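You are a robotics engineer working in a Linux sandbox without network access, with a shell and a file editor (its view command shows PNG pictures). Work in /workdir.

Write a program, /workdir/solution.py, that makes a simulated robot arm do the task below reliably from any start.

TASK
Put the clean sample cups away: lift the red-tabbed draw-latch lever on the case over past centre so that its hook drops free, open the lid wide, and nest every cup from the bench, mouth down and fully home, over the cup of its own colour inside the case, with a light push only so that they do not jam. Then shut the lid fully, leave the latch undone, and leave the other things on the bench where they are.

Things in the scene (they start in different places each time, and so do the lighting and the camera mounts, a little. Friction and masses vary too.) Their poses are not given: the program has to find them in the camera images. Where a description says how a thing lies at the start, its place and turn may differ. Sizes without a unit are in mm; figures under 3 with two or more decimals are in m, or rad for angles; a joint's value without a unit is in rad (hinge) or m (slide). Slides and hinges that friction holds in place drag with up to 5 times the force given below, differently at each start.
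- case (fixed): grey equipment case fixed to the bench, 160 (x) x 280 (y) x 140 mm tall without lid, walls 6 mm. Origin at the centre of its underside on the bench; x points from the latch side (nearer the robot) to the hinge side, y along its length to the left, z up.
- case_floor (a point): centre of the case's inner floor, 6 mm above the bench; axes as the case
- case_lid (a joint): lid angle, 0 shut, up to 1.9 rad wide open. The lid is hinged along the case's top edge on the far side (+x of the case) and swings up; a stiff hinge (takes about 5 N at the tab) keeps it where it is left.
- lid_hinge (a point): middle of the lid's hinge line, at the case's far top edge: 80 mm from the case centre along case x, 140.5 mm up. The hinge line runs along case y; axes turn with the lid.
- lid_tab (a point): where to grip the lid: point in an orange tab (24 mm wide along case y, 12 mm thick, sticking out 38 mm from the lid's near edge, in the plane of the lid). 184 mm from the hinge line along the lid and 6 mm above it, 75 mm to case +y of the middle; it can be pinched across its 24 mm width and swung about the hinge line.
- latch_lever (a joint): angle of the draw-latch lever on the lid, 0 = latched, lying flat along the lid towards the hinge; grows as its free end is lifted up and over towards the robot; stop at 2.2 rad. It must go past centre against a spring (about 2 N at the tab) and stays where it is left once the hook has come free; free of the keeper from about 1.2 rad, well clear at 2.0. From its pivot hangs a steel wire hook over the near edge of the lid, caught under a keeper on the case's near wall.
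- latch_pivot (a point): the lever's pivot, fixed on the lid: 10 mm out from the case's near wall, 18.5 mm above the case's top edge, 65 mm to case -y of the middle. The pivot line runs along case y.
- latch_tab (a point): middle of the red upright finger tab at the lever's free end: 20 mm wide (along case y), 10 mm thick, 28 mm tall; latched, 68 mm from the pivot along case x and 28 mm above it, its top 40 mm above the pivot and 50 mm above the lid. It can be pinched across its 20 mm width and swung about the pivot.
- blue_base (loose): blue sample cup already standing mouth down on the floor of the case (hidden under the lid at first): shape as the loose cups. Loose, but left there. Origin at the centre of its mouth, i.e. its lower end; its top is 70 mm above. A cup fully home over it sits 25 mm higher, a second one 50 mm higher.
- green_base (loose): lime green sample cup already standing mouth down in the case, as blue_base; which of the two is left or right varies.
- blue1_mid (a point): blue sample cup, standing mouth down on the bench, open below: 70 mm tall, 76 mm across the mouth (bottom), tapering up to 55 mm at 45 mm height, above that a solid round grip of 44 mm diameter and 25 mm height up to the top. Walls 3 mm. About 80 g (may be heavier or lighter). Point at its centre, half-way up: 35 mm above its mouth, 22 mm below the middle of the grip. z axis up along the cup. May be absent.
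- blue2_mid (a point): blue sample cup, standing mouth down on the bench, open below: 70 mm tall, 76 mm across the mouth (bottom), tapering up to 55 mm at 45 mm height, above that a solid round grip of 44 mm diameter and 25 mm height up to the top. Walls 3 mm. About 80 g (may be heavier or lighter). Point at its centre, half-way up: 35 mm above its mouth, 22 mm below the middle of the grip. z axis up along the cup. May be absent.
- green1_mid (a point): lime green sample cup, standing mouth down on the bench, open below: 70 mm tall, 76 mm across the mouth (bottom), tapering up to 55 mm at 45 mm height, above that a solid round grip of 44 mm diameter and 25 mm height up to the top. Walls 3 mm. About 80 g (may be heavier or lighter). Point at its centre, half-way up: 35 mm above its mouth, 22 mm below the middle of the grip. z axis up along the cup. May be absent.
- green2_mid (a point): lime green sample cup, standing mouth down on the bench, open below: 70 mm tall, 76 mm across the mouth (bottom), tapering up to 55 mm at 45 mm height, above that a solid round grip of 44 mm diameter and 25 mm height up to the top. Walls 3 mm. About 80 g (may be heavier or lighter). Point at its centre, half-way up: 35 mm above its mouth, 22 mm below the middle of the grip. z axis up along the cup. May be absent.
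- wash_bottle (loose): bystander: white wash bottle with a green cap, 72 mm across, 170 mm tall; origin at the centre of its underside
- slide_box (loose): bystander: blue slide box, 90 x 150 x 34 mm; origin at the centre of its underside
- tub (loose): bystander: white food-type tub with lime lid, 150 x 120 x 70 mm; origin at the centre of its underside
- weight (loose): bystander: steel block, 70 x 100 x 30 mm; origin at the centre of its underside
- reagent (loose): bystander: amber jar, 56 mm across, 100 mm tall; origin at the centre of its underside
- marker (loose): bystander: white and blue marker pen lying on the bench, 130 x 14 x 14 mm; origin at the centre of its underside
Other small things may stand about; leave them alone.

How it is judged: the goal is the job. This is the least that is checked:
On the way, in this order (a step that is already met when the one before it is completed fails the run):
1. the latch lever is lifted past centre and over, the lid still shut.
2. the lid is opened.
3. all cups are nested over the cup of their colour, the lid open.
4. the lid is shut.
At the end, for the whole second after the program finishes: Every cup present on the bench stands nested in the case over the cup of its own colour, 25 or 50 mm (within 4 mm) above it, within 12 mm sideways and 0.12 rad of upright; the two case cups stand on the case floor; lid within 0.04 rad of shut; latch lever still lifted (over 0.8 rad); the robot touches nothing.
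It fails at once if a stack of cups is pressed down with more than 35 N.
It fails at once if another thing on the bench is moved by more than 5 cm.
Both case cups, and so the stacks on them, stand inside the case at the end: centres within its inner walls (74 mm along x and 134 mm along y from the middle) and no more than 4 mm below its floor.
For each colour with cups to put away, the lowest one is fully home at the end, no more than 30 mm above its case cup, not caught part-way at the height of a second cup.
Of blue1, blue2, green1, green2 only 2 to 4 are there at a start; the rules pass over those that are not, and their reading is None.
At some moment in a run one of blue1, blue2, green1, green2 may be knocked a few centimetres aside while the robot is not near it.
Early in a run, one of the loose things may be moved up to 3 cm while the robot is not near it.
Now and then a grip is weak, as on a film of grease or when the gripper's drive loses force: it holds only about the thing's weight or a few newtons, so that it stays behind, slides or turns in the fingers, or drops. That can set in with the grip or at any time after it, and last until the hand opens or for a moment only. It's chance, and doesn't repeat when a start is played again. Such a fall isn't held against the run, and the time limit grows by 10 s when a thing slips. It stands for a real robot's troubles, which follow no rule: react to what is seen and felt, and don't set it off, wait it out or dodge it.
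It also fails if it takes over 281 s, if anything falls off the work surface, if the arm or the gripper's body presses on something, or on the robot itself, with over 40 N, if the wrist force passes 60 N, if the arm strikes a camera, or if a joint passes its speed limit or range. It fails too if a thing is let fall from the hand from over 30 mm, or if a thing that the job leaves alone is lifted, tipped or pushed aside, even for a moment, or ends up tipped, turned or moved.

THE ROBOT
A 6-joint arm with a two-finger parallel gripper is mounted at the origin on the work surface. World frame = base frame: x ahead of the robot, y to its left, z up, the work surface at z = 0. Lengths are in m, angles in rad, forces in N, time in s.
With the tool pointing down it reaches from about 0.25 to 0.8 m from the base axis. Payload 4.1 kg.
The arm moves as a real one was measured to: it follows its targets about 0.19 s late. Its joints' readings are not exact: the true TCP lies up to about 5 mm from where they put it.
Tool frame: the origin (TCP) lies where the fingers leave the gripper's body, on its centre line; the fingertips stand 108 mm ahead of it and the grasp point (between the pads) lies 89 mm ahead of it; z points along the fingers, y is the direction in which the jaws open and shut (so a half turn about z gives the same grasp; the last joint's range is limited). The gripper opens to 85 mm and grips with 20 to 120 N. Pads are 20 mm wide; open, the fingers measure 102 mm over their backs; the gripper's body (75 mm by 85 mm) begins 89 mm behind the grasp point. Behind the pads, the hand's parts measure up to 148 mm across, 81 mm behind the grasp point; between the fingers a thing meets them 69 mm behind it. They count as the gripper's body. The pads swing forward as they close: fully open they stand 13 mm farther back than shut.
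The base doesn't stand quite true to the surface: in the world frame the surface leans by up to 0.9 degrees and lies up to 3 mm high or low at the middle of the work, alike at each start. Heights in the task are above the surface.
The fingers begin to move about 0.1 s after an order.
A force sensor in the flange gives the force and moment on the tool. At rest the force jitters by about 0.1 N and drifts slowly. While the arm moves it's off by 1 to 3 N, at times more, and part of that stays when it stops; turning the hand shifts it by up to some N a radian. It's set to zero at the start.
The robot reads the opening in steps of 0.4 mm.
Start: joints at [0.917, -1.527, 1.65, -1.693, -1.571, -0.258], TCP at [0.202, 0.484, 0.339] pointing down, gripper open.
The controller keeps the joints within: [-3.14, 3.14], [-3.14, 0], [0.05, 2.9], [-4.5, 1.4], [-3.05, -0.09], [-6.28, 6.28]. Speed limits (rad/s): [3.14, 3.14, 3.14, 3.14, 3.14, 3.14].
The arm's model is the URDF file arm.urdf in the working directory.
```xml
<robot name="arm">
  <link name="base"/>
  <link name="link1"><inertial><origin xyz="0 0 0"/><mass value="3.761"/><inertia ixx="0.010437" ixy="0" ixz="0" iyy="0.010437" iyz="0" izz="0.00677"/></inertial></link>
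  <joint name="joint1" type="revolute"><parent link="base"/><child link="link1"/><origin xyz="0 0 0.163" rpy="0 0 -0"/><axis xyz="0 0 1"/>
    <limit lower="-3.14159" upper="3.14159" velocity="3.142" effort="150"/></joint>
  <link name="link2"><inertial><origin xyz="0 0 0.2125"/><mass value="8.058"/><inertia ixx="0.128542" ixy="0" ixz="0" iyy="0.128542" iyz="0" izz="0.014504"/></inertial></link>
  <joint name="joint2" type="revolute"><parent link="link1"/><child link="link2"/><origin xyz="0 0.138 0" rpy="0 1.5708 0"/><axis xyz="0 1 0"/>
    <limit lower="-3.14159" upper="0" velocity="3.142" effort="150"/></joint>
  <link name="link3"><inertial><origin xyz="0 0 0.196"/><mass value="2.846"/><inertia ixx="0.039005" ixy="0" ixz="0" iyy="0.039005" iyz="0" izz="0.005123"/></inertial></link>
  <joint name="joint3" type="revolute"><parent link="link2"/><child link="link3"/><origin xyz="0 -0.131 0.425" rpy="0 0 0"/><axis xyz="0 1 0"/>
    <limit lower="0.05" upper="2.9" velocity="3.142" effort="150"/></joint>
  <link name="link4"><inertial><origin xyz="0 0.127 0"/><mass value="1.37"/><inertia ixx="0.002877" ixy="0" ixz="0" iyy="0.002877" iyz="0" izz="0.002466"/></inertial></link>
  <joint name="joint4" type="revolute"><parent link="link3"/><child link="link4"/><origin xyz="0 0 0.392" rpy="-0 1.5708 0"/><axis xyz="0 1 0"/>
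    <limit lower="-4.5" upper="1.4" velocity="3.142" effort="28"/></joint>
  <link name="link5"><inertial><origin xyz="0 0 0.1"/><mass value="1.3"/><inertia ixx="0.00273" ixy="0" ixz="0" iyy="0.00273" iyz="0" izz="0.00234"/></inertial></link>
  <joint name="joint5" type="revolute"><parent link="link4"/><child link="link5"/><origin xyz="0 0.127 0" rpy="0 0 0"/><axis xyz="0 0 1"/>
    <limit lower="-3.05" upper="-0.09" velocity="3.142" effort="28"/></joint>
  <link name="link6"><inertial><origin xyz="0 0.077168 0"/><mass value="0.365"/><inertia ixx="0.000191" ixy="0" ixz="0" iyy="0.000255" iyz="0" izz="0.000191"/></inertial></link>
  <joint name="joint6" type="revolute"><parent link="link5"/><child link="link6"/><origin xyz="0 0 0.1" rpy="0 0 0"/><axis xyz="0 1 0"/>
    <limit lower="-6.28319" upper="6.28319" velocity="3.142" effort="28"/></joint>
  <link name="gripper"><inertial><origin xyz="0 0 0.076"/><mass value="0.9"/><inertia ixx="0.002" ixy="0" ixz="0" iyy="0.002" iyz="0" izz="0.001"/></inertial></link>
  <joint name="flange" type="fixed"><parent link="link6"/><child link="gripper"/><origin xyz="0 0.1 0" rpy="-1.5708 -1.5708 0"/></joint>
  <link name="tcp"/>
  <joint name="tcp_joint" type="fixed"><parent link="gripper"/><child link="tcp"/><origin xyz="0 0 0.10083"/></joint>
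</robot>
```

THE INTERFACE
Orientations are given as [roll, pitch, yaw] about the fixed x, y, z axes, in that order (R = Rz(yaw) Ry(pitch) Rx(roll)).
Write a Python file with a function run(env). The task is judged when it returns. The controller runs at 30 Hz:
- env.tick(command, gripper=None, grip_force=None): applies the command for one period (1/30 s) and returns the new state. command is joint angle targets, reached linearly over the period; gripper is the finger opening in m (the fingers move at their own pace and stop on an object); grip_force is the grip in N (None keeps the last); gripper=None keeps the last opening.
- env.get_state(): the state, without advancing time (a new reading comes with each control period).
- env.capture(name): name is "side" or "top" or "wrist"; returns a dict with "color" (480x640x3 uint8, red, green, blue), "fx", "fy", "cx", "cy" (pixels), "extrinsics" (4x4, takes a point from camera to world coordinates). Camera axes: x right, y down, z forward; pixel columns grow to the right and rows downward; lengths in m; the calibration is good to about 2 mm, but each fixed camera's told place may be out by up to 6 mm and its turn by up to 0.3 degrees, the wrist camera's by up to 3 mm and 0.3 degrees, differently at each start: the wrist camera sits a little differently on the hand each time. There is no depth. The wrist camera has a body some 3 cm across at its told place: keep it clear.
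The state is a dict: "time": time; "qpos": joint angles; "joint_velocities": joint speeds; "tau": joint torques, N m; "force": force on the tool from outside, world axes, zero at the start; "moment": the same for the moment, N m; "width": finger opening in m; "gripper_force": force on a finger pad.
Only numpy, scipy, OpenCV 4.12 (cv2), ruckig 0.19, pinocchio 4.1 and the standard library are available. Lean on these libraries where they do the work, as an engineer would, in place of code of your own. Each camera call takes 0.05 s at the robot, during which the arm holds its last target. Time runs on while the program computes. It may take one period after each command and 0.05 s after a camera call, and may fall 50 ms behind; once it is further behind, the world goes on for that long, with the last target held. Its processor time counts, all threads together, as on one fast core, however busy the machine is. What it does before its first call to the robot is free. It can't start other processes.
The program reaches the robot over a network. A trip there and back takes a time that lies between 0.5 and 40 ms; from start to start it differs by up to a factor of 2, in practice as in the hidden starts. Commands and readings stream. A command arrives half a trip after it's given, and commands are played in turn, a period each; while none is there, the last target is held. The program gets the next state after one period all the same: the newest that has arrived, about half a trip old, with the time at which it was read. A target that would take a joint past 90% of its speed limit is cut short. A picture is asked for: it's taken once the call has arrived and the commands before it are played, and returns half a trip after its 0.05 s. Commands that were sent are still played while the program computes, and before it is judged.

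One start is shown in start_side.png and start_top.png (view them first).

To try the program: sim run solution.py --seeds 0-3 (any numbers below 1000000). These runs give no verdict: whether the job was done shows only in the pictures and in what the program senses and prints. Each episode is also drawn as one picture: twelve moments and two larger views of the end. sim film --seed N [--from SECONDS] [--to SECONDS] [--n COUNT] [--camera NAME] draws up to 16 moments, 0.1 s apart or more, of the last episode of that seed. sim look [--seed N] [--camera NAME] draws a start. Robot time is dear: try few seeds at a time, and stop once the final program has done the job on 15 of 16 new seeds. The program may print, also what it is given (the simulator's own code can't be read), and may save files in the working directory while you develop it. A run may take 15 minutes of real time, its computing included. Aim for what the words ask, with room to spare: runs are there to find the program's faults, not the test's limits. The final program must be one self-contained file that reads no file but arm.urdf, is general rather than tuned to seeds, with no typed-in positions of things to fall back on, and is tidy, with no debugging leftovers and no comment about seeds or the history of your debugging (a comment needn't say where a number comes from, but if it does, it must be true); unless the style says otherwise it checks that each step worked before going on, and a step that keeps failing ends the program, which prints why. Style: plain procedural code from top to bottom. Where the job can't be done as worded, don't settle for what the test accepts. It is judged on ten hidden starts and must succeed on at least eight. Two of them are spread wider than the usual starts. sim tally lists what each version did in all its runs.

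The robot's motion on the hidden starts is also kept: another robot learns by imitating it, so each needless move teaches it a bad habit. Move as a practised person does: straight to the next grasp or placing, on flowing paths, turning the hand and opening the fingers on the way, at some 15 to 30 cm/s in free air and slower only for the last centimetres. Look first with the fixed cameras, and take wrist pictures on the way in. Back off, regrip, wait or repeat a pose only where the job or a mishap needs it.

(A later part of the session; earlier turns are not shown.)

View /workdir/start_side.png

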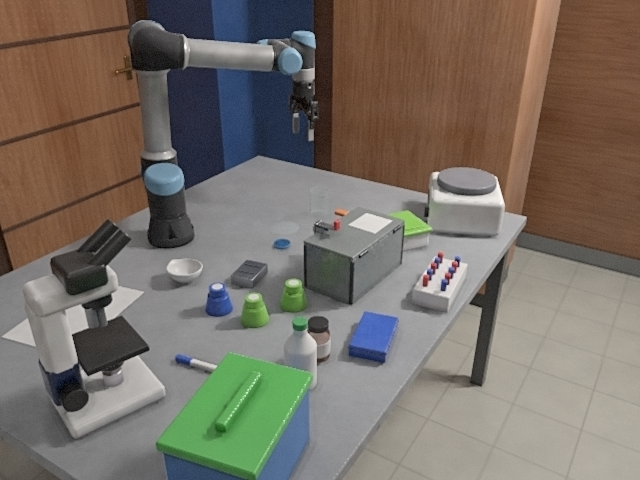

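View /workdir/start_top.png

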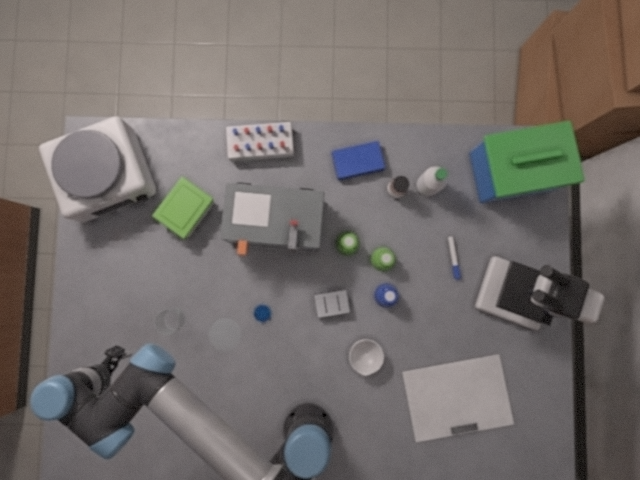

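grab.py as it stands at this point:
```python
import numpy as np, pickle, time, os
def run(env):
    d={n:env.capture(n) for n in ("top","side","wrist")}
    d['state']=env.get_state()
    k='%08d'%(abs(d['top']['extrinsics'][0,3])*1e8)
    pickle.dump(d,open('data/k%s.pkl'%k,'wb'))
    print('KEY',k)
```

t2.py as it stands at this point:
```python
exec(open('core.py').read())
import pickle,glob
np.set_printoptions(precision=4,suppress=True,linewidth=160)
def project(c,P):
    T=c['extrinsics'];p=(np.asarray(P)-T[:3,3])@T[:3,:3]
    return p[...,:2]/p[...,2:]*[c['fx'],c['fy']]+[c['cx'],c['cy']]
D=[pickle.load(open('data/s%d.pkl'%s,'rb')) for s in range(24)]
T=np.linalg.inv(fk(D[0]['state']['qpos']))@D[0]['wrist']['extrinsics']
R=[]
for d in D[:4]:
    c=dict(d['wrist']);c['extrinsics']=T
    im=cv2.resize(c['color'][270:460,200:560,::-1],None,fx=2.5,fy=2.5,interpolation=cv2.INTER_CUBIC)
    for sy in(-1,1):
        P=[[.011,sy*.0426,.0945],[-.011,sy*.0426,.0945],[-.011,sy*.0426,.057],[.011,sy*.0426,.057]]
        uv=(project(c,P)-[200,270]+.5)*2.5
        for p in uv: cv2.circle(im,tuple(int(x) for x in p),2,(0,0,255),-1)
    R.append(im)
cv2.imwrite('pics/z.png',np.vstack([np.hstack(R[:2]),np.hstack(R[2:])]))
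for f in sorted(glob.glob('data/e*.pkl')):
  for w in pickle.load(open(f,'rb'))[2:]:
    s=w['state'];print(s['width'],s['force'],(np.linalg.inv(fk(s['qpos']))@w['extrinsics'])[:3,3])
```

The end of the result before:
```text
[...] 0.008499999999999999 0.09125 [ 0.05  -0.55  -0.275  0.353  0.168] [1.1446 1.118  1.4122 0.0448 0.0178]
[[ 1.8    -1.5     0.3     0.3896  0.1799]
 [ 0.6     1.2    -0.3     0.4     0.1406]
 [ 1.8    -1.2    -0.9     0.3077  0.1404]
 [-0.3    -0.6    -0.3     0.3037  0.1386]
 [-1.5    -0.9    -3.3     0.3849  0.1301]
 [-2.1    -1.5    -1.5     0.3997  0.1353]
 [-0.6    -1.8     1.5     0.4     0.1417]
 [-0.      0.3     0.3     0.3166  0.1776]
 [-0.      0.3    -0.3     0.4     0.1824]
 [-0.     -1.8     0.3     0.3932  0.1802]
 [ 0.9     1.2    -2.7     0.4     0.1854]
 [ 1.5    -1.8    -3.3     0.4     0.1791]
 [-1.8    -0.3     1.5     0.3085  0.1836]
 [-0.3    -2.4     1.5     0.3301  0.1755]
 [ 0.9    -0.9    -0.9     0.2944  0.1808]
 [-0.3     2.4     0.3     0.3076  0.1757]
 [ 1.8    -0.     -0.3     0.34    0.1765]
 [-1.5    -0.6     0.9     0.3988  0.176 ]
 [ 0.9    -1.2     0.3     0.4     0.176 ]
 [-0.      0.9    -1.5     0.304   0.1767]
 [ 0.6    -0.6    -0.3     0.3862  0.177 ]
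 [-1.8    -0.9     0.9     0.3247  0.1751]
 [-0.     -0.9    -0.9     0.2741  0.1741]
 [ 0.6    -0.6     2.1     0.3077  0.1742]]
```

```bash
cd /workdir; cat > p1.py <<'E'
"""Unlatch and open the case, nest the bench cups on the cups inside it, and shut the lid.

A hand pose is [x, y, z, yaw, tilt]: the point between the pads that does the pinching, the heading
of the hand's camera side, and how far the fingers lean from straight down towards that side.
"""
import cv2
import numpy as np
import pinocchio as pin
from scipy.optimize import least_squares

cv2.setNumThreads(1)

# ---------------------------------------------------------------- robot
MODEL = pin.buildModelFromUrdf("arm.urdf")
DATA = MODEL.createData()
TCP = MODEL.getFrameId("tcp")
DT = 1 / 30
PINCH = 0.097                       # pinch point ahead of the TCP, 10 mm short of the fingertips
BLEND = np.hanning(13)[1:-1] / np.hanning(13).sum()     # window that rounds starts, stops and corners
FAST, NEAR, SLOW = 0.27, 0.12, 0.05                     # m/s
TURN_RATE = 1.4                                         # rad/s
TRIES = 4

# ---------------------------------------------------------------- case, in its own frame
# A hinged part: its pivot, its sense of turning about y, and its tab as seen from the pivot at angle 0.
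LEVER = dict(name="latch lever", colour="red", pivot=np.array([-0.090, -0.065, 0.1585]), sense=-1, stop=2.2,
             tab=np.array([0.068, 0, 0.026]), size=np.array([0.010, 0.020, 0.028]),
             pinch=np.array([0.068, 0, 0.028]), grip=25, rate=1.4)
LID = dict(name="lid", colour="orange", pivot=np.array([0.080, 0.075, 0.1405]), sense=1, stop=1.9,
           tab=np.array([-0.179, 0, 0.006]), size=np.array([0.038, 0.024, 0.012]),
           pinch=np.array([-0.184, 0, 0.006]), grip=50, rate=0.9)
LEVER_OVER, LID_WIDE = 2.05, 1.86
TAB_OPENING = 0.050
CORNERS = np.array([[x, y, z] for x in (-.5, .5) for y in (-.5, .5) for z in (-.5, .5)])
BEARINGS = np.array([[np.cos(a), np.sin(a)] for a in np.arange(16) * np.pi / 8])


def give_up(why):
    raise RuntimeError(why)


def wrap(angle):
    return (angle + np.pi) % (2 * np.pi) - np.pi


def turn(roll, pitch, yaw):
    return pin.rpy.rpyToMatrix(float(roll), float(pitch), float(yaw))


def to_world(case, points):
    """case is [x, y, z, yaw] of the case's origin."""
    return case[:3] + np.asarray(points) @ turn(0, 0, case[3]).T


def to_case(case, points):
    return (np.asarray(points) - case[:3]) @ turn(0, 0, case[3])


def on_part(case, part, angle, points):
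    """Where points given from a part's pivot are when the part stands at the angle."""
    return to_world(case, part["pivot"] + points @ turn(0, part["sense"] * angle, 0).T)


# ================================================================ motion
def hand_axes(pose):
    return turn(np.pi, -pose[4], pose[3])


def tcp_frame(q):
    pin.framesForwardKinematics(MODEL, DATA, q)
    return DATA.oMf[TCP].homogeneous


def pose_at(q):
    frame = tcp_frame(q)
    return np.array([*(frame[:3, 3] + PINCH * frame[:3, 2]),
                     np.arctan2(frame[0, 1], -frame[1, 1]), np.arctan2(frame[2, 0], -frame[2, 2])])


def joints_for(pose, q):
    """Inverse kinematics from the nearby joints q; None if the pose is out of reach."""
    axes = hand_axes(pose)
    goal = pin.SE3(axes, pose[:3] - PINCH * axes[:, 2])
    for _ in range(30):
        error = pin.log6(pin.SE3(tcp_frame(q)).actInv(goal)).vector
        if np.abs(error).max() < 1e-5:
            inside = np.all(q > MODEL.lowerPositionLimit + 0.03) and np.all(q < MODEL.upperPositionLimit - 0.03)
            return q if inside else None
        jacobian = pin.computeFrameJacobian(MODEL, DATA, q, TCP)
        change = np.linalg.solve(jacobian.T @ jacobian + 1e-6 * np.eye(6), jacobian.T @ error)
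        q = q + change / max(1, np.abs(change).max() / 0.4)
    return None


def shifted(pose, by):
    return pose + np.array([*by, 0, 0])


def backed(pose, distance):
    """The pose drawn back along the fingers."""
    return shifted(pose, -distance * hand_axes(pose)[:, 2])


def aim(robot):
    """The newest pose put into the blend."""
    return robot["trail"][-1].copy()


def step(robot, pose):
    """One control period: the arm is sent to the blend of the last poses."""
    robot["trail"] = np.vstack([robot["trail"][1:], pose])
    q = joints_for(BLEND @ robot["trail"], robot["q"])
    if q is None:
        give_up(f"the pose {np.round(pose, 3)} is out of reach")
    robot["q"] = q
    robot["state"] = robot["env"].tick(q, robot["opening"], robot["grip"])
    robot["forces"] = np.vstack([robot["forces"][1:], robot["state"]["force"]])


def halt(robot):
    """Stop where the arm is now."""
    pose = aim(robot)
    now = pose_at(robot["state"]["qpos"])
    now[3] = pose[3] + wrap(now[3] - pose[3])
    robot["trail"][:] = now


def move(robot, goal, speed, until=None):
    """Head straight for the goal, flowing on into the next move. True if until() cut the move short."""
    start = aim(robot)
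    seconds = max(np.linalg.norm(goal[:3] - start[:3]) / speed, np.abs(goal[3:] - start[3:]).max() / TURN_RATE)
    for pose in np.linspace(start, goal, max(1, round(seconds / DT)) + 1)[1:]:
        step(robot, pose)
        if until and until():
            return True
    return False


def arrive(robot, within=0.0015, until=None):
    """Let the arm catch up with its aim. True if until() cut the wait short."""
    for _ in range(30):
        if np.linalg.norm(pose_at(robot["state"]["qpos"])[:3] - aim(robot)[:3]) < within:
            break
        step(robot, aim(robot))
        if until and until():
            return True
    return False


def force(robot, periods=2):
    return robot["forces"][-periods:].mean(axis=0)


def give(load):
    """How far the hand yields in one period to a force that it should not be making."""
    return np.sign(load) * np.clip(np.abs(load) - 2.5, 0, 25) * 0.0003 * DT


def close_on(robot, width, grip):
    """Close the fingers as the arm arrives. True if they stop on something of that width."""
    arrive(robot, 0.004)
    robot["opening"], robot["grip"] = 0.0, grip
    widths = []
    for _ in range(45):
        step(robot, aim(robot))
        widths.append(robot["state"]["width"])
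        if len(widths) > 7 and widths[-4] - widths[-1] < 0.0005:
            break
    return abs(widths[-1] - width) < 0.005


def let_go(robot, opening):
    """Open the fingers until they are clear of what they held."""
    clear = min(robot["state"]["width"] + 0.008, opening - 0.002)
    robot["opening"] = opening
    for _ in range(30):
        step(robot, aim(robot))
        if robot["state"]["width"] > clear:
            break


# ================================================================ cameras
def project(shot, points):
    frame = shot["extrinsics"]
    seen = (np.asarray(points) - frame[:3, 3]) @ frame[:3, :3]
    return seen[..., :2] / seen[..., 2:] * [shot["fx"], shot["fy"]] + [shot["cx"], shot["cy"]]


def at_height(shot, pixels, z):
    """Where the rays through the pixels meet the level plane at height z."""
    frame = shot["extrinsics"]
    flat = (np.asarray(pixels, float) - [shot["cx"], shot["cy"]]) / [shot["fx"], shot["fy"]]
    rays = flat @ frame[:3, :2].T + frame[:3, 2]
    return frame[:3, 3] + rays * (z - frame[2, 3]) / rays[..., 2:]


def look(robot, camera):
    shot = dict(robot["env"].capture(camera))
    if camera == "wrist":
        shot["extrinsics"] = shot["extrinsics"] @ robot["mount"]
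    return shot


def mount_correction(shot, q):
    """How the wrist camera really sits on the hand, from the edges of the open pads in its picture."""
    on_hand = dict(shot, extrinsics=np.linalg.inv(tcp_frame(q)) @ shot["extrinsics"])
    shade = cv2.GaussianBlur(np.log(shot["color"][:, :, 1].astype(np.float32) + 10), (0, 0), 1.2)
    slope = np.dstack([cv2.Sobel(shade, -1, 1, 0), cv2.Sobel(shade, -1, 0, 1)])
    across = np.linspace(-0.004, 0.004, 21)
    shifts = np.stack(np.meshgrid(across, across, [-0.0015, 0, 0.0015]), axis=-1).reshape(-1, 3)
    score = np.zeros(len(shifts))
    for side in (-1, 1):
        pad = np.array([[0.0085, side * 0.0426, 0.0913], [-0.0085, side * 0.0426, 0.0913],
                        [-0.0085, side * 0.0426, 0.061]])
        for ends in (pad[:2], pad[1:]):
            du, dv = np.diff(project(on_hand, ends), axis=0)[0]
            outward = side * np.array([-dv, du]) / np.hypot(du, dv)
            pixels = project(on_hand, np.linspace(*ends, 12)[1:-1] - shifts[:, None]).astype(np.float32)
            score += np.tanh(cv2.remap(slope, pixels, None, cv2.INTER_LINEAR) @ outward).mean(axis=1)
    correction = np.eye(4)
    correction[:3, 3] = shifts[score.argmax()] @ on_hand["extrinsics"][:3, :3]
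    return correction


def tint(image, colour):
    """How strongly each pixel shows the colour: about 0 for grey, 0.2 to 0.7 for the colour itself."""
    r, g, b = cv2.split(cv2.GaussianBlur(image, (3, 3), 0).astype(np.float32))
    if colour == "blue":
        return (b - np.maximum(r, g)) / (b + 15)
    if colour == "green":
        return np.minimum(g - b, 2.5 * (g - r)) / (g + 15)
    if colour == "red":
        return (r - g - 2 * np.abs(g - b)) / (r + 15)
    return np.minimum(1.5 * (r - g), 3 * (g - b)) / (r + 15)


def blobs(strength, least):
    """Outlines of the patches that reach the least strength, cut at half their peak, largest first."""
    count, labels, boxes, _ = cv2.connectedComponentsWithStats((strength > 0.6 * least).astype(np.uint8))
    found = []
    for i in np.argsort(-boxes[1:, 4])[:40] + 1:
        u, v, w, h, _ = boxes[i]
        patch = strength[v:v + h, u:u + w] * (labels[v:v + h, u:u + w] == i)
        if patch.max() >= least and w * h >= 6:
            contours, _ = cv2.findContours((patch > 0.5 * patch.max()).astype(np.uint8), cv2.RETR_EXTERNAL,
                                           cv2.CHAIN_APPROX_NONE)
            found.append(max(contours, key=len)[:, 0] + np.array([u, v], float))
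    return found


def reach(pixels):
    """How far an outline reaches along each bearing: all that is needed to compare convex shapes."""
    return (pixels @ BEARINGS.T).max(axis=-2)


def middle(pixels):
    return reach(pixels) @ BEARINGS / 8


def tab_pixels(shot, case, part, angle):
    return project(shot, on_part(case, part, angle, part["tab"] + CORNERS * part["size"]))


def tab_outline(shot, case, part, angle, slack):
    """The outline of the part's tab, if it shows within slack pixels of where it should."""
    expected = tab_pixels(shot, case, part, angle)
    low = np.clip(expected.min(axis=0) - slack, 0, [630, 470]).astype(int)
    high = np.maximum(expected.max(axis=0) + slack, low + 8).astype(int)
    found = blobs(tint(shot["color"][low[1]:high[1], low[0]:high[0]], part["colour"]), 0.18)
    return found[0] + low if found else None


def find_case(top):
    """Rough place of the case: a red and an orange tab the right way apart."""
    origin = np.zeros(4)
    red_at, orange_at = (on_part(origin, part, 0, part["tab"]) for part in (LEVER, LID))
    reds, oranges = ([at_height(top, middle(outline), z) for outline in blobs(tint(top["color"], colour), 0.15)
                      if np.ptp(outline, axis=0).max() < 25]
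                     for colour, z in (("red", red_at[2] + 0.01), ("orange", orange_at[2])))
    span = (red_at - orange_at)[:2]
    best, least = None, 0.02
    for orange in oranges:
        for red in reds:
            seen = (red - orange)[:2]
            yaw = wrap(np.arctan2(seen[1], seen[0]) - np.arctan2(span[1], span[0]))
            misfit = abs(np.linalg.norm(seen) - np.linalg.norm(span))
            if abs(yaw) < 1 and misfit < least:
                place = (red + orange - turn(0, 0, yaw) @ (red_at + orange_at)) / 2
                best, least = np.array([place[0], place[1], 0, yaw]), misfit
    return best


def refine_case(shot, case):
    """The case's place from a wrist picture of both tabs; None if they don't both show."""
    outlines = [tab_outline(shot, case, part, 0, 45) for part in (LEVER, LID)]
    if any(outline is None for outline in outlines):
        return None

    def misfit(guess):
        return np.concatenate([middle(tab_pixels(shot, guess, part, 0)) - middle(outline)
                               for part, outline in zip((LEVER, LID), outlines)] + [[guess[2] / 0.01]])
    fitted = least_squares(misfit, case, method="lm").x
    return fitted if abs(fitted[2]) < 0.015 else None


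def part_angle(shot, case, part):
    """The angle at which the part's tab matches the picture; None if it doesn't show."""
    angles = np.arange(0, part["stop"] + 0.01, 0.02)
    expected = reach(np.array([tab_pixels(shot, case, part, angle) for angle in angles]))
    best, least = None, 14
    for outline in blobs(tint(shot["color"], part["colour"]), 0.18)[:4]:
        misfits = np.abs(expected - reach(outline)).mean(axis=1)
        if misfits.min() < least:
            best, least = angles[misfits.argmin()], misfits.min()
    return best


# ================================================================ lever and lid
def tab_pose(robot, case, part, angle):
    """The hand on the part's tab. It leans more the farther off the case is, which keeps the arm in reach."""
    lean = np.clip(0.4 + 1.5 * (np.hypot(*case[:2]) - 0.56), 0.1, 0.7)
    tilt = lean if part is LID else lean * angle / LEVER_OVER
    yaw = aim(robot)[3] + wrap(case[3] - aim(robot)[3])
    return np.array([*on_part(case, part, angle, part["pinch"]), yaw, tilt])


def swing(robot, case, part, start, end):
    """Pinch the tab from just above it and swing it round, turning between the pads. False if the grip is lost."""
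    width = part["size"][1]
    move(robot, backed(tab_pose(robot, case, part, start), 0.015), NEAR)
    move(robot, tab_pose(robot, case, part, start), SLOW)
    arrive(robot, 0.004)
    rest = force(robot, 4)
    if not close_on(robot, width, part["grip"]):
        return False
    sideways = turn(0, 0, case[3])[:, 1]
    pivot = to_world(case, part["pivot"])
    offset, angle = np.zeros(2), start
    while angle != end:
        rate = part["rate"] * np.clip(min(abs(angle - start) / 0.1 + 0.4, abs(end - angle) / 0.15), 0.15, 1)
        angle = end if abs(end - angle) < rate * DT else angle + np.sign(end - start) * rate * DT
        spoke = pose_at(robot["state"]["qpos"])[:3] - pivot
        offset += give(np.array([spoke / np.linalg.norm(spoke), sideways]) @ (force(robot) - rest))
        pose = tab_pose(robot, case, part, angle)
        spoke = pose[:3] - pivot
        step(robot, shifted(pose, offset @ [spoke / np.linalg.norm(spoke), sideways]))
        if robot["state"]["width"] < width - 0.006:
            halt(robot)
            return False
    arrive(robot)
    return True


def run(env):
    state = env.get_state()
    q = np.array(state["qpos"])
    robot = dict(env=env, state=state, q=q, trail=np.tile(pose_at(q), (len(BLEND), 1)), opening=0.085, grip=20,
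                 forces=np.zeros((8, 3)), mount=np.eye(4))
    top = look(robot, "top")
    robot["mount"] = mount_correction(look(robot, "wrist"), q)
    case = find_case(top)
    print(case, robot["mount"][:3,3])
    robot["opening"] = TAB_OPENING
    view = shifted(tab_pose(robot, case, LEVER, 0), [0, 0, 0.06])
    move(robot, view, FAST)
    arrive(robot, 0.04)
    c = refine_case(look(robot, "wrist"), case); print(c)
    arrive(robot, 0.0005)
    case = refine_case(look(robot, "wrist"), case); print(case)
    print(swing(robot, case, LEVER, 0, LEVER_OVER))
    let_go(robot, TAB_OPENING)
    move(robot, backed(aim(robot), 0.05), NEAR)
    arrive(robot, 0.02)
    print('lever', part_angle(look(robot, "wrist"), case, LEVER))
    move(robot, backed(tab_pose(robot, case, LID, 0), 0.07), FAST)
    print(swing(robot, case, LID, 0, LID_WIDE))
    let_go(robot, TAB_OPENING)
    move(robot, backed(aim(robot), 0.05), NEAR)
    arrive(robot, 0.02)
    print('lid', part_angle(look(robot, "wrist"), case, LID))
    move(robot, np.array([*to_world(case, [-0.05, -0.02, 0.29]), aim(robot)[3], 0]), FAST)
    arrive(robot, 0.02)
    look(robot, "wrist"); look(robot, "top"); look(robot, "side")
    move(robot, backed(tab_pose(robot, case, LID, LID_WIDE), 0.07), FAST)
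    print(swing(robot, case, LID, LID_WIDE, 0))
    let_go(robot, TAB_OPENING)
    move(robot, backed(aim(robot), 0.06), NEAR)
    arrive(robot)
    print('lid', part_angle(look(robot, "wrist"), case, LID)); look(robot, "side")
E
cat > mk.py <<'E'
# builds dev.py = program + recorder
import sys
src=open(sys.argv[1]).read()
open('dev.py','w').write(src+'''
_run=run
def run(env):
    import pickle,types,builtins
    L=[];P=[]
    def tick(q,g=None,f=None):
        s=env.tick(q,g,f);L.append((np.array(q),g,f,s));return s
    def capture(n):
        c=env.capture(n);P.append((n,env.get_state()['time'],c));return c
    def pr(*a): builtins.print('[%.1f]'%env.get_state()['time'],*a)
    globals()['print']=pr
    np.set_printoptions(precision=4,suppress=True,linewidth=160)
    key='%08d'%np.random.default_rng().integers(1e8);builtins.print('KEY',key)
    try: _run(types.SimpleNamespace(tick=tick,capture=capture,get_state=env.get_state))
    finally: pickle.dump((L,P),open('data/r%s.pkl'%key,'wb'))
''')
E
cat > go.sh <<'E'
#!/bin/bash
python3 mk.py $1; sim run dev.py --seeds $2 > last.log; grep -v KEY last.log
python3 - <<'P'
import re,os
for b in re.split(r'(?m)^(?=seed \d+:)',open('last.log').read()):
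    m=re.match(r'seed (\d+):.*?KEY (\d+)',b,re.S)
    if m and os.path.exists('data/r%s.pkl'%m[2]): os.rename('data/r%s.pkl'%m[2],'data/run%s.pkl'%m[1])
P
E
chmod +x go.sh
python3 - <<'E'
exec(open('p1.py').read())
import pickle,time
np.set_printoptions(precision=4,suppress=True,linewidth=160)
for s in range(24):
    d=pickle.load(open('data/s%d.pkl'%s,'rb'));t=time.time()
    print(s,find_case(d['top']),mount_correction(d['wrist'],d['state']['qpos'])[:3,3]*1000,round(time.time()-t,3))
import glob
for f in sorted(glob.glob('data/e*.pkl')):
    L=pickle.load(open(f,'rb'));c=find_case(L[0]);M=mount_correction(L[1],d['state']['qpos']);print(c)
    for w in L[2:7]:
        w['extrinsics']=w['extrinsics']@M;t=time.time();k=refine_case(w,c);print(' ',k,part_angle(w,k,LEVER),part_angle(w,k,LID),time.time()-t)
E
```

```text
0 [ 0.5753  0.1647  0.     -0.1965] [-1.5997 -1.1607 -0.3062] 0.107
1 [0.6026 0.0567 0.     0.18  ] [ 1.2003 -1.16   -0.3061] 0.054
2 [ 0.628   0.1237  0.     -0.162 ] [-1.1995 -1.9382 -2.0626] 0.052
3 [ 0.6387 -0.0064  0.      0.0405] [-0.4     0.004   1.5524] 0.042
4 [ 0.5373  0.1591  0.     -0.1536] [-0.8003  1.156  -1.2463] 0.044
5 [ 0.6096  0.1446  0.     -0.0856] [-1.2006  2.3162 -0.9401] 0.044
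6 [ 0.5929  0.1989  0.     -0.0397] [-1.5999 -0.3831  1.4503] 0.039
7 [ 0.5949  0.2033  0.     -0.1007] [ 0.4001 -0.3826  1.4504] 0.046
8 [ 0.5089  0.2244  0.     -0.1584] [ 0.4002 -0.7734 -0.2041] 0.048
9 [0.6324 0.1276 0.     0.1152] [-2.     -0.0005 -0.    ] 0.049
10 [ 0.5261  0.0542  0.     -0.1428] [ 1.2004 -1.5509 -1.9606] 0.043
11 [ 0.6175  0.125   0.     -0.17  ] [-1.5995 -1.9383 -2.0627] 0.044
12 [ 0.4765  0.2545  0.     -0.1157] [-0.0002  0.7776  1.7565] 0.044
13 [ 0.5875  0.1465  0.     -0.0914] [-1.9998 -0.7699  1.3483] 0.043
14 [0.514  0.1508 0.     0.1598] [-0.7998 -0.7737 -0.2041] 0.053
15 [ 0.6193  0.1488  0.     -0.1656] [2.4    0.0047 1.5524] 0.048
16 [ 0.593   0.1333  0.     -0.0519] [ 0.0006 -2.3165  0.9401] 0.038
17 [ 0.578   0.1073  0.     -0.0525] [-0.4003  1.1643  1.8585] 0.043
18 [ 0.6049  0.1845  0.     -0.157 ] [-1.1995 -1.93    1.0422] 0.046
19 [ 0.5856  0.1693  0.     -0.1651] [ 1.2001 -0.3865 -0.102 ] 0.072
20 [0.5451 0.1263 0.     0.0263] [-0.8    -0.0002 -0.    ] 0.076
21 [ 0.5106  0.211   0.     -0.1519] [-0.8003  1.1601  0.3061] 0.051
22 [0.4992 0.2157 0.     0.0725] [-0.8    -0.0043 -1.5524] 0.047
23 [ 0.5775  0.1844  0.     -0.1434] [-0.7998 -0.7696  1.3483] 0.055
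[ 0.5753  0.1647  0.     -0.1965]
  [ 0.5742  0.165   0.0056 -0.2053] 0.0 0.0 0.05100369453430176
  [ 0.5726  0.1635  0.0052 -0.1968] 0.0 0.0 0.05813097953796387
  [ 0.5729  0.1636  0.0045 -0.1897] 0.0 0.0 0.04341316223144531
  [ 0.5706  0.1651  0.0045 -0.1858] 0.12 0.0 0.045289039611816406
  [ 0.5729  0.1638  0.0037 -0.1938] 0.0 0.0 0.04889392852783203
[ 0.5261  0.0542  0.     -0.1428]
  [ 0.5293  0.0542  0.0039 -0.1503] 0.0 0.0 0.03416633605957031
  [ 0.5282  0.0532  0.0041 -0.1442] 0.0 0.0 0.027667760848999023
  [ 0.5285  0.0534  0.0037 -0.1374] 0.0 0.0 0.024011850357055664
  [ 0.5266  0.0541  0.004  -0.1301] 0.06 0.0 0.02375483512878418
  [ 0.5284  0.0536  0.0034 -0.1376] 0.0 0.0 0.02265191078186035
```

```bash
cd /workdir; ./go.sh p1.py 0,3; cat > tr.py <<'E'
import sys,pickle
exec(open('p1.py').read())
np.set_printoptions(precision=1,suppress=True,linewidth=160)
L,P=pickle.load(open('data/run%s.pkl'%sys.argv[1],'rb'));a,b,k=map(float,sys.argv[2:5])
for q,g,f,s in [x for x in L if a<=x[3]['time']<=b][::int(k)]:
    p=pose_at(s['qpos']);print('%.2f'%s['time'],p[:3]*1000,'%.2f %.2f'%tuple(p[3:]),'err',(pose_at(q)-p)[:3]*1000,'F',s['force'],'w %.1f g %.0f'%(s['width']*1000,s['gripper_force']))
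E
cat > sh.py <<'E'
import sys,pickle,cv2,numpy as np
I=[]
for sd in sys.argv[1].split(','):
  L,P=pickle.load(open('data/run%s.pkl'%sd,'rb'));a,b=map(float,sys.argv[2:4])
  for n,t,c in P:
    if a<=t<=b and (len(sys.argv)<5 or n in sys.argv[4]):
        im=c['color'][:,:,::-1].copy();cv2.putText(im,'%s %s %.1f'%(sd,n,t),(5,25),0,.8,(0,255,255),2);I.append(im)
while len(I)%3:I.append(I[0]*0)
im=np.vstack([np.hstack(I[i:i+3]) for i in range(0,len(I),3)])
cv2.imwrite('pics/z.png',cv2.resize(im,None,fx=.75,fy=.75,interpolation=cv2.INTER_AREA))
E
python3 tr.py 0 2 16 4; python3 sh.py 0,3 3.5 100
```

View /workdir/pics/z.png

```text
seed 0: ran (23.21 s)
  peaks (forces smoothed over 0.04 s; joint_speed as a share of its limit): {'wrist_N': 31.72, 'joint_speed': 0.21}
  printed:
    [0.1] [ 0.5753  0.1647  0.     -0.1965] [-0.0016 -0.0012 -0.0003]
    [2.3] [ 0.5726  0.163   0.0062 -0.1987]
    [2.8] [ 0.5721  0.1633  0.0021 -0.195 ]
    [6.3] True
    [7.2] lever 1.98
    [12.7] True
    [13.6] lid 1.78
    [20.6] True
    [21.9] lid 0.0
seed 3: ran (24.35 s)
  peaks (forces smoothed over 0.04 s; joint_speed as a share of its limit): {'wrist_N': 36.21, 'joint_speed': 0.24}
  printed:
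    [0.1] [ 0.6387 -0.0064  0.      0.0405] [-0.0008 -0.     -0.    ]
    [3.0] [ 0.6415 -0.0026  0.0047  0.0364]
    [3.5] [ 0.6418 -0.0028  0.0051  0.0381]
    [7.4] True
    [8.3] lever 1.96
    [13.9] True
    [14.8] lid 1.78
    [21.7] True
    [23.0] lid 0.0
seed 0 drawn, picture: /workdir/pics/film_32_0.png
seed 3 drawn, picture: /workdir/pics/film_32_3.png
2 run
2.01 [482.6 172.1 245.8] 0.04 -0.00 err [ 34.2 -39.7   0.3] F [ 3.4 -3.4  0.1] w 50.1 g 0
2.14 [506.5 145.2 246.2] -0.05 0.00 err [ 29.2 -34.    0.2] F [ 2.9 -2.9 -0.2] w 50.1 g 0
2.33 [531.9 116.  246.3] -0.16 -0.00 err [  9.  -10.7   0.2] F [ 4.4 -3.8 -0.6] w 50.1 g 0
2.47 [538.3 108.4 246.4] -0.18 -0.00 err [ 2.7 -3.2  0.1] F [ 3.8 -4.1 -0.2] w 50.1 g 0
2.60 [540.3 106.1 246.4] -0.19 -0.00 err [ 0.7 -0.8  0.1] F [ 3.6 -4.2 -0.3] w 50.1 g 0
2.79 [540.9 105.3 246.5] -0.20 -0.00 err [ 0.1 -0.1 -0. ] F [ 3.5 -3.9 -0.4] w 50.1 g 0
2.92 [541.  105.3 246.4] -0.20 0.00 err [-0.2 -0.1 -3.3] F [ 3.8 -4.2 -0.4] w 50.1 g 0
3.06 [540.9 105.1 243.7] -0.20 0.00 err [ -1.   -0.4 -12.9] F [ 4.6 -4.1  0.5] w 50.1 g 0
3.19 [540.3 104.8 234.9] -0.20 0.00 err [ -1.6  -0.7 -19.4] F [ 3.7 -4.9  0.8] w 50.1 g 0
3.33 [539.4 104.4 221.6] -0.20 0.00 err [ -1.4  -0.6 -18.6] F [ 4.2 -5.  -0. ] w 50.1 g 0
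3.46 [538.5 104.  208.8] -0.20 -0.00 err [ -0.6  -0.2 -13.5] F [ 3.4 -3.8  0.6] w 50.1 g 0
3.59 [538.1 103.8 199.4] -0.20 -0.00 err [-0.2 -0.1 -9.3] F [ 3.7 -4.  -0.2] w 50.1 g 0
3.73 [538.  103.8 193. ] -0.20 -0.00 err [-0.  -0.  -4.4] F [ 3.2 -4.6 -0.3] w 50.1 g 0
3.86 [537.9 103.8 189.9] -0.20 -0.00 err [ 0.  -0.  -1.3] F [ 3.5 -4.8  0.4] w 50.1 g 0
3.99 [537.9 103.8 189. ] -0.20 -0.00 err [ 0.   0.  -0.3] F [ 3.4 -4.1  0.4] w 32.9 g 0
4.12 [538.  103.9 188.9] -0.19 0.00 err [-0.1 -0.2 -0.3] F [ 3.2 -2.8  2.8] w 18.3 g 28
4.26 [538.  103.9 188.9] -0.19 0.00 err [-0.1 -0.2 -0.2] F [ 3.3 -2.8  3.2] w 18.3 g 28
4.39 [538. 104. 189.] -0.19 0.00 err [-1.3  0.   2.4] F [ 4.5 -2.7  0.6] w 18.3 g 28
4.53 [537.1 104.1 190.7] -0.19 0.01 err [-5.5  0.9  9.6] F [ 9.2 -2.4 -5.2] w 18.3 g 27
4.66 [533.5 104.9 197.1] -0.20 0.03 err [-10.1   1.8  13.7] F [ 9.5 -2.8 -5.5] w 18.3 g 27
4.79 [526.7 106.2 206.5] -0.19 0.07 err [-13.4   2.4  13.3] F [ 8.  -2.7 -5. ] w 18.3 g 27
4.92 [517.6 108.  215.8] -0.19 0.10 err [-15.8   2.9  11. ] F [ 8.  -2.4 -3.9] w 18.3 g 27
5.06 [506.8 110.2 223.5] -0.19 0.15 err [-17.5   3.2   8. ] F [ 7.6 -3.7 -3.9] w 18.3 g 27
5.19 [494.8 112.6 229.1] -0.19 0.19 err [-18.7   3.5   4.5] F [ 7.  -4.5 -2.3] w 18.3 g 27
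5.33 [482.3 115.1 232.8] -0.19 0.23 err [-19.6   3.6   0.5] F [ 9.4 -3.3 -1.5] w 18.3 g 27
5.46 [469.2 117.7 233.7] -0.19 0.27 err [-19.6   3.6  -3.3] F [ 9.3 -3.8  2.6] w 18.3 g 27
5.59 [456.2 120.2 232.2] -0.19 0.31 err [-18.9   3.5  -7.1] F [ 7.8 -3.5  6.5] w 18.3 g 27
5.72 [443.8 122.7 228.3] -0.19 0.35 err [-17.5   3.2 -10.5] F [ 7.  -4.7 12.2] w 18.3 g 27
5.86 [432.5 124.9 222.4] -0.19 0.40 err [-13.4   2.4 -10.8] F [ 2.1 -4.4 15.5] w 18.3 g 28
5.99 [423.7 126.6 216. ] -0.19 0.43 err [-7.4  1.2 -6.9] F [ 2.  -3.  12.6] w 18.3 g 28
6.12 [418.9 127.5 211.7] -0.19 0.44 err [-3.2  0.4 -3.2] F [ 6.3 -3.6  6.1] w 18.3 g 27
6.26 [417.  127.9 209.9] -0.19 0.45 err [-1.4  0.1 -1.4] F [ 9.9 -3.7  2.8] w 18.3 g 27
6.39 [416.4 128.  209.3] -0.19 0.45 err [-0.7 -0.  -0.8] F [11.2 -3.4  2.4] w 18.3 g 26
6.53 [415.7 128.  208.5] -0.19 0.45 err [-0.1  0.  -0.1] F [ 3.5 -4.6  2.1] w 30.4 g 0
6.66 [415.6 128.  208.5] -0.19 0.45 err [-0.8  0.2  1.7] F [ 3.7 -4.2  2.4] w 49.4 g 0
6.79 [414.8 128.1 209.9] -0.20 0.45 err [-4.7  0.9 10. ] F [ 3.4 -4.5  1.4] w 50.1 g 0
6.92 [411.5 128.8 216.9] -0.20 0.45 err [-8.4  1.7 17.8] F [ 3.3 -4.1  1.4] w 50.1 g 0
7.06 [405.9 129.9 229.1] -0.20 0.45 err [-9.1  1.8 18.9] F [ 3.2 -4.2  1.8] w 50.1 g 0
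7.26 [397.9 131.6 246.4] -0.19 0.45 err [-3.4  1.1  6.7] F [ 3.3 -4.1  1.6] w 50.1 g 0
7.39 [395.8 132.8 250.9] -0.20 0.45 err [ 3.5 10.7 -1.1] F [ 3.3 -4.9  2.3] w 50.1 g 0
7.53 [398.7 140.7 250.3] -0.20 0.45 err [13.2 30.  -9.2] F [ 3.1 -5.5  2.4] w 50.1 g 0
7.66 [408.2 160.7 244.6] -0.20 0.45 err [ 18.   40.7 -13.3] F [ 2.6 -5.5  2.1] w 50.1 g 0
7.79 [421.1 188.1 236. ] -0.20 0.45 err [ 19.2  44.  -14.6] F [ 3.2 -4.5  2.3] w 50.1 g 0
7.92 [435.  217.7 226.5] -0.20 0.45 err [ 18.   38.2 -15.9] F [ 2.9 -3.9  2.5] w 50.1 g 0
8.06 [447.6 243.1 215.9] -0.19 0.45 err [ 13.7  18.4 -18.4] F [ 3.6 -3.6  1.8] w 50.1 g 0
8.19 [457.3 256.  203.2] -0.19 0.45 err [ 10.8   4.3 -19.8] F [ 3.3 -3.6  2.6] w 50.1 g 0
8.32 [464.9 259.2 189.3] -0.19 0.45 err [  9.7  -0.3 -19.7] F [ 3.2 -5.8  3. ] w 50.1 g 0
8.46 [471.7 259.2 175.8] -0.19 0.45 err [  7.7  -1.2 -16.2] F [ 3.2 -4.4  2.3] w 50.1 g 0
8.59 [477.  258.4 164.6] -0.20 0.45 err [  5.4  -1.  -11.3] F [ 3.3 -4.5  1.4] w 50.1 g 0
8.72 [480.8 257.7 156.6] -0.20 0.45 err [ 3.5 -0.7 -7.3] F [ 3.8 -4.3  2.5] w 50.1 g 0
8.86 [483.1 257.3 151.6] -0.20 0.45 err [ 1.5 -0.3 -3. ] F [ 3.2 -4.4  2. ] w 50.1 g 0
8.99 [484.2 257.  149.5] -0.20 0.45 err [ 0.4 -0.1 -0.8] F [ 3.  -4.8  2.6] w 47.6 g 0
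9.12 [484.5 257.  148.8] -0.20 0.45 err [ 0.1 -0.  -0.2] F [ 2.8 -4.7  2.4] w 27.8 g 0
9.26 [484.5 257.6 149.1] -0.19 0.45 err [ 0.1 -0.6 -0.5] F [-4.3 -0.8 10.1] w 20.9 g 51
9.39 [484.5 257.6 149.1] -0.19 0.45 err [ 0.1 -0.6 -0. ] F [-4.6 -0.7 10.4] w 20.9 g 51
9.53 [484.4 257.5 149.4] -0.19 0.45 err [ 0.6 -0.6  6.5] F [ 3.6 -0.2 -0.5] w 20.9 g 50
9.66 [484.5 257.4 153.5] -0.19 0.45 err [ 2.6 -0.9 20. ] F [10.4  0.8 -9. ] w 20.9 g 49
9.79 [485.9 257.2 166. ] -0.19 0.45 err [ 6.1 -1.6 28.7] F [  5.1   2.5 -10.1] w 20.9 g 50
9.93 [489.4 256.6 184.3] -0.19 0.45 err [10.  -2.3 31.1] F [-1.7  1.1 -8.6] w 20.9 g 51
10.06 [495.6 255.5 204.4] -0.19 0.45 err [13.6 -3.  30.7] F [-6.3  0.3 -5.8] w 20.9 g 51
10.19 [504.3 253.9 224.4] -0.19 0.45 err [16.9 -3.7 29.2] F [-10.5  -1.2  -3.3] w 20.9 g 52
10.32 [515.3 251.8 243.5] -0.19 0.45 err [19.8 -4.3 27. ] F [-10.4  -2.9  -1.6] w 20.9 g 53
10.46 [528.5 249.2 261.3] -0.19 0.45 err [22.4 -4.8 24.4] F [-9.2 -3.3 -1.8] w 20.9 g 53
10.59 [543.5 246.3 277.4] -0.19 0.45 err [24.9 -5.3 21.4] F [-9.1 -3.7  0.6] w 20.9 g 54
10.72 [560.2 243.  291.7] -0.19 0.45 err [27.  -5.8 18. ] F [-9.  -4.3  2.1] w 20.9 g 54
10.86 [578.6 239.4 304. ] -0.19 0.45 err [28.8 -6.2 14.2] F [-10.1  -4.6   4. ] w 20.9 g 55
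10.99 [598.2 235.5 313.9] -0.19 0.45 err [30.2 -6.4 10.2] F [-9.4 -4.1  6.4] w 20.9 g 56
11.12 [618.9 231.4 321.5] -0.19 0.45 err [31.1 -6.7  6. ] F [-9.3 -4.5  9.8] w 20.9 g 57
11.26 [640.3 227.2 326.7] -0.19 0.45 err [31.5 -6.8  1.7] F [-8.5 -4.7 12.5] w 20.9 g 57
11.39 [662.1 222.9 329.2] -0.19 0.45 err [31.  -6.7 -2.6] F [-6.5 -4.  14.8] w 20.9 g 58
11.53 [683.6 218.6 329.3] -0.19 0.46 err [25.9 -5.7 -5.4] F [-4.7 -3.3 17.5] w 20.9 g 59
11.66 [701.5 215.  327.6] -0.19 0.46 err [16.2 -3.7 -5.4] F [-1.7 -3.1 19.2] w 20.9 g 60
11.79 [713.  212.7 325.6] -0.19 0.46 err [ 8.7 -2.2 -4.2] F [-0.7 -2.3 17.9] w 20.9 g 60
11.93 [719.3 211.5 324.4] -0.19 0.46 err [ 4.1 -1.3 -3.2] F [-0.1 -2.3 17.5] w 20.9 g 60
12.06 [722.3 210.9 323.7] -0.19 0.46 err [ 1.3 -0.7 -2.5] F [-0.6 -1.9 15.8] w 20.9 g 60
12.19 [723.4 210.7 323.4] -0.19 0.46 err [ 0.2 -0.5 -2.2] F [-0.7 -2.2 15.2] w 20.9 g 60
12.32 [723.7 210.6 323.3] -0.19 0.46 err [-0.1 -0.4 -2.2] F [-1.2 -1.8 15.3] w 20.9 g 60
12.46 [723.7 210.6 323.3] -0.19 0.46 err [-0.1 -0.4 -2.1] F [-1.3 -2.  15.3] w 20.9 g 60
12.59 [723.8 210.6 323.3] -0.19 0.46 err [-0.2 -0.4 -2.1] F [-1.3 -2.  15.3] w 20.9 g 60
12.72 [723.8 210.6 323.3] -0.19 0.46 err [-0.2 -0.4 -2.1] F [-1.2 -1.9 15.4] w 20.9 g 60
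12.86 [723.8 210.5 323.2] -0.19 0.46 err [-0.2 -0.3 -2. ] F [ 5.4 -2.9  7.1] w 23.1 g 17
12.99 [723.6 210.2 321.2] -0.19 0.45 err [-0.1  0.   0.2] F [ 3.4 -4.8  2.5] w 42.8 g 0
13.12 [723.4 210.3 321.5] -0.19 0.45 err [-2.4  0.4  5.2] F [ 3.4 -4.6  2.3] w 50.1 g 0
13.26 [721.5 210.6 325.2] -0.20 0.45 err [-6.9  1.4 14.8] F [ 3.4 -4.6  0.8] w 50.1 g 0
13.39 [716.9 211.5 335.2] -0.20 0.45 err [-9.2  1.8 19.5] F [ 4.  -4.6  1.4] w 50.1 g 0
13.53 [710.7 212.8 348.5] -0.20 0.45 err [-7.7  1.5 15.9] F [ 3.2 -3.7  1.6] w 50.1 g 0
13.72 [704.3 214.  361.8] -0.19 0.45 err [-5.9 -0.8  2.9] F [ 3.7 -4.   1.4] w 50.1 g 0
13.85 [699.4 213.2 363.4] -0.19 0.44 err [-21.7  -6.9  -7.2] F [ 3.9 -3.5  2.9] w 50.1 g 0
13.98 [684.2 208.3 358.2] -0.19 0.41 err [-37.8 -12.5 -14.6] F [ 4.  -3.7  3.3] w 50.1 g 0
14.12 [658.5 199.5 348. ] -0.19 0.34 err [-43.9 -14.3 -17.3] F [ 4.5 -4.2  2.1] w 50.1 g 0
14.25 [628.5 189.3 335.9] -0.19 0.27 err [-45.6 -14.7 -18. ] F [ 4.8 -4.1  1. ] w 50.1 g 0
14.38 [597.1 178.7 323.2] -0.19 0.19 err [-46.  -14.7 -18.1] F [ 4.3 -5.6  1.3] w 50.1 g 0
14.52 [565.6 168.1 310.4] -0.19 0.11 err [-39.5 -12.5 -15.5] F [ 4.2 -3.6  0.9] w 50.1 g 0
14.65 [539.2 159.4 299.9] -0.19 0.05 err [-19.9  -6.1  -7.7] F [ 3.4 -4.7 -0.2] w 50.1 g 0
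14.96 [520.3 153.6 292.6] -0.20 0.00 err [0.4 0.2 0.3] F [ 3.8 -4.1 -0.1] w 50.1 g 0
15.09 [521.1 154.  293.1] -0.20 0.01 err [14.6  5.3  7.5] F [ 2.8 -4.2 -0. ] w 50.1 g 0
15.22 [531.9 157.7 298.4] -0.20 0.03 err [32.5 12.  16.7] F [ 2.9 -4.5 -0.7] w 50.1 g 0
15.36 [554.4 165.6 309.7] -0.19 0.09 err [40.  15.  20.7] F [ 3.3 -5.5 -0.5] w 50.1 g 0
15.49 [582.4 175.6 323.8] -0.19 0.16 err [42.2 15.9 21.9] F [ 2.9 -4.9  1.1] w 50.1 g 0
15.62 [611.9 186.2 338.8] -0.19 0.24 err [42.7 16.1 22.3] F [ 4.6 -4.3  0.6] w 50.1 g 0
15.76 [641.9 197.1 354. ] -0.19 0.32 err [40.1 14.8 19. ] F [ 4.6 -4.1  0.7] w 50.1 g 0
15.89 [669.5 206.9 366.5] -0.19 0.39 err [27.5  7.9  2.7] F [ 3.9 -4.1  1.7] w 50.1 g 0
```

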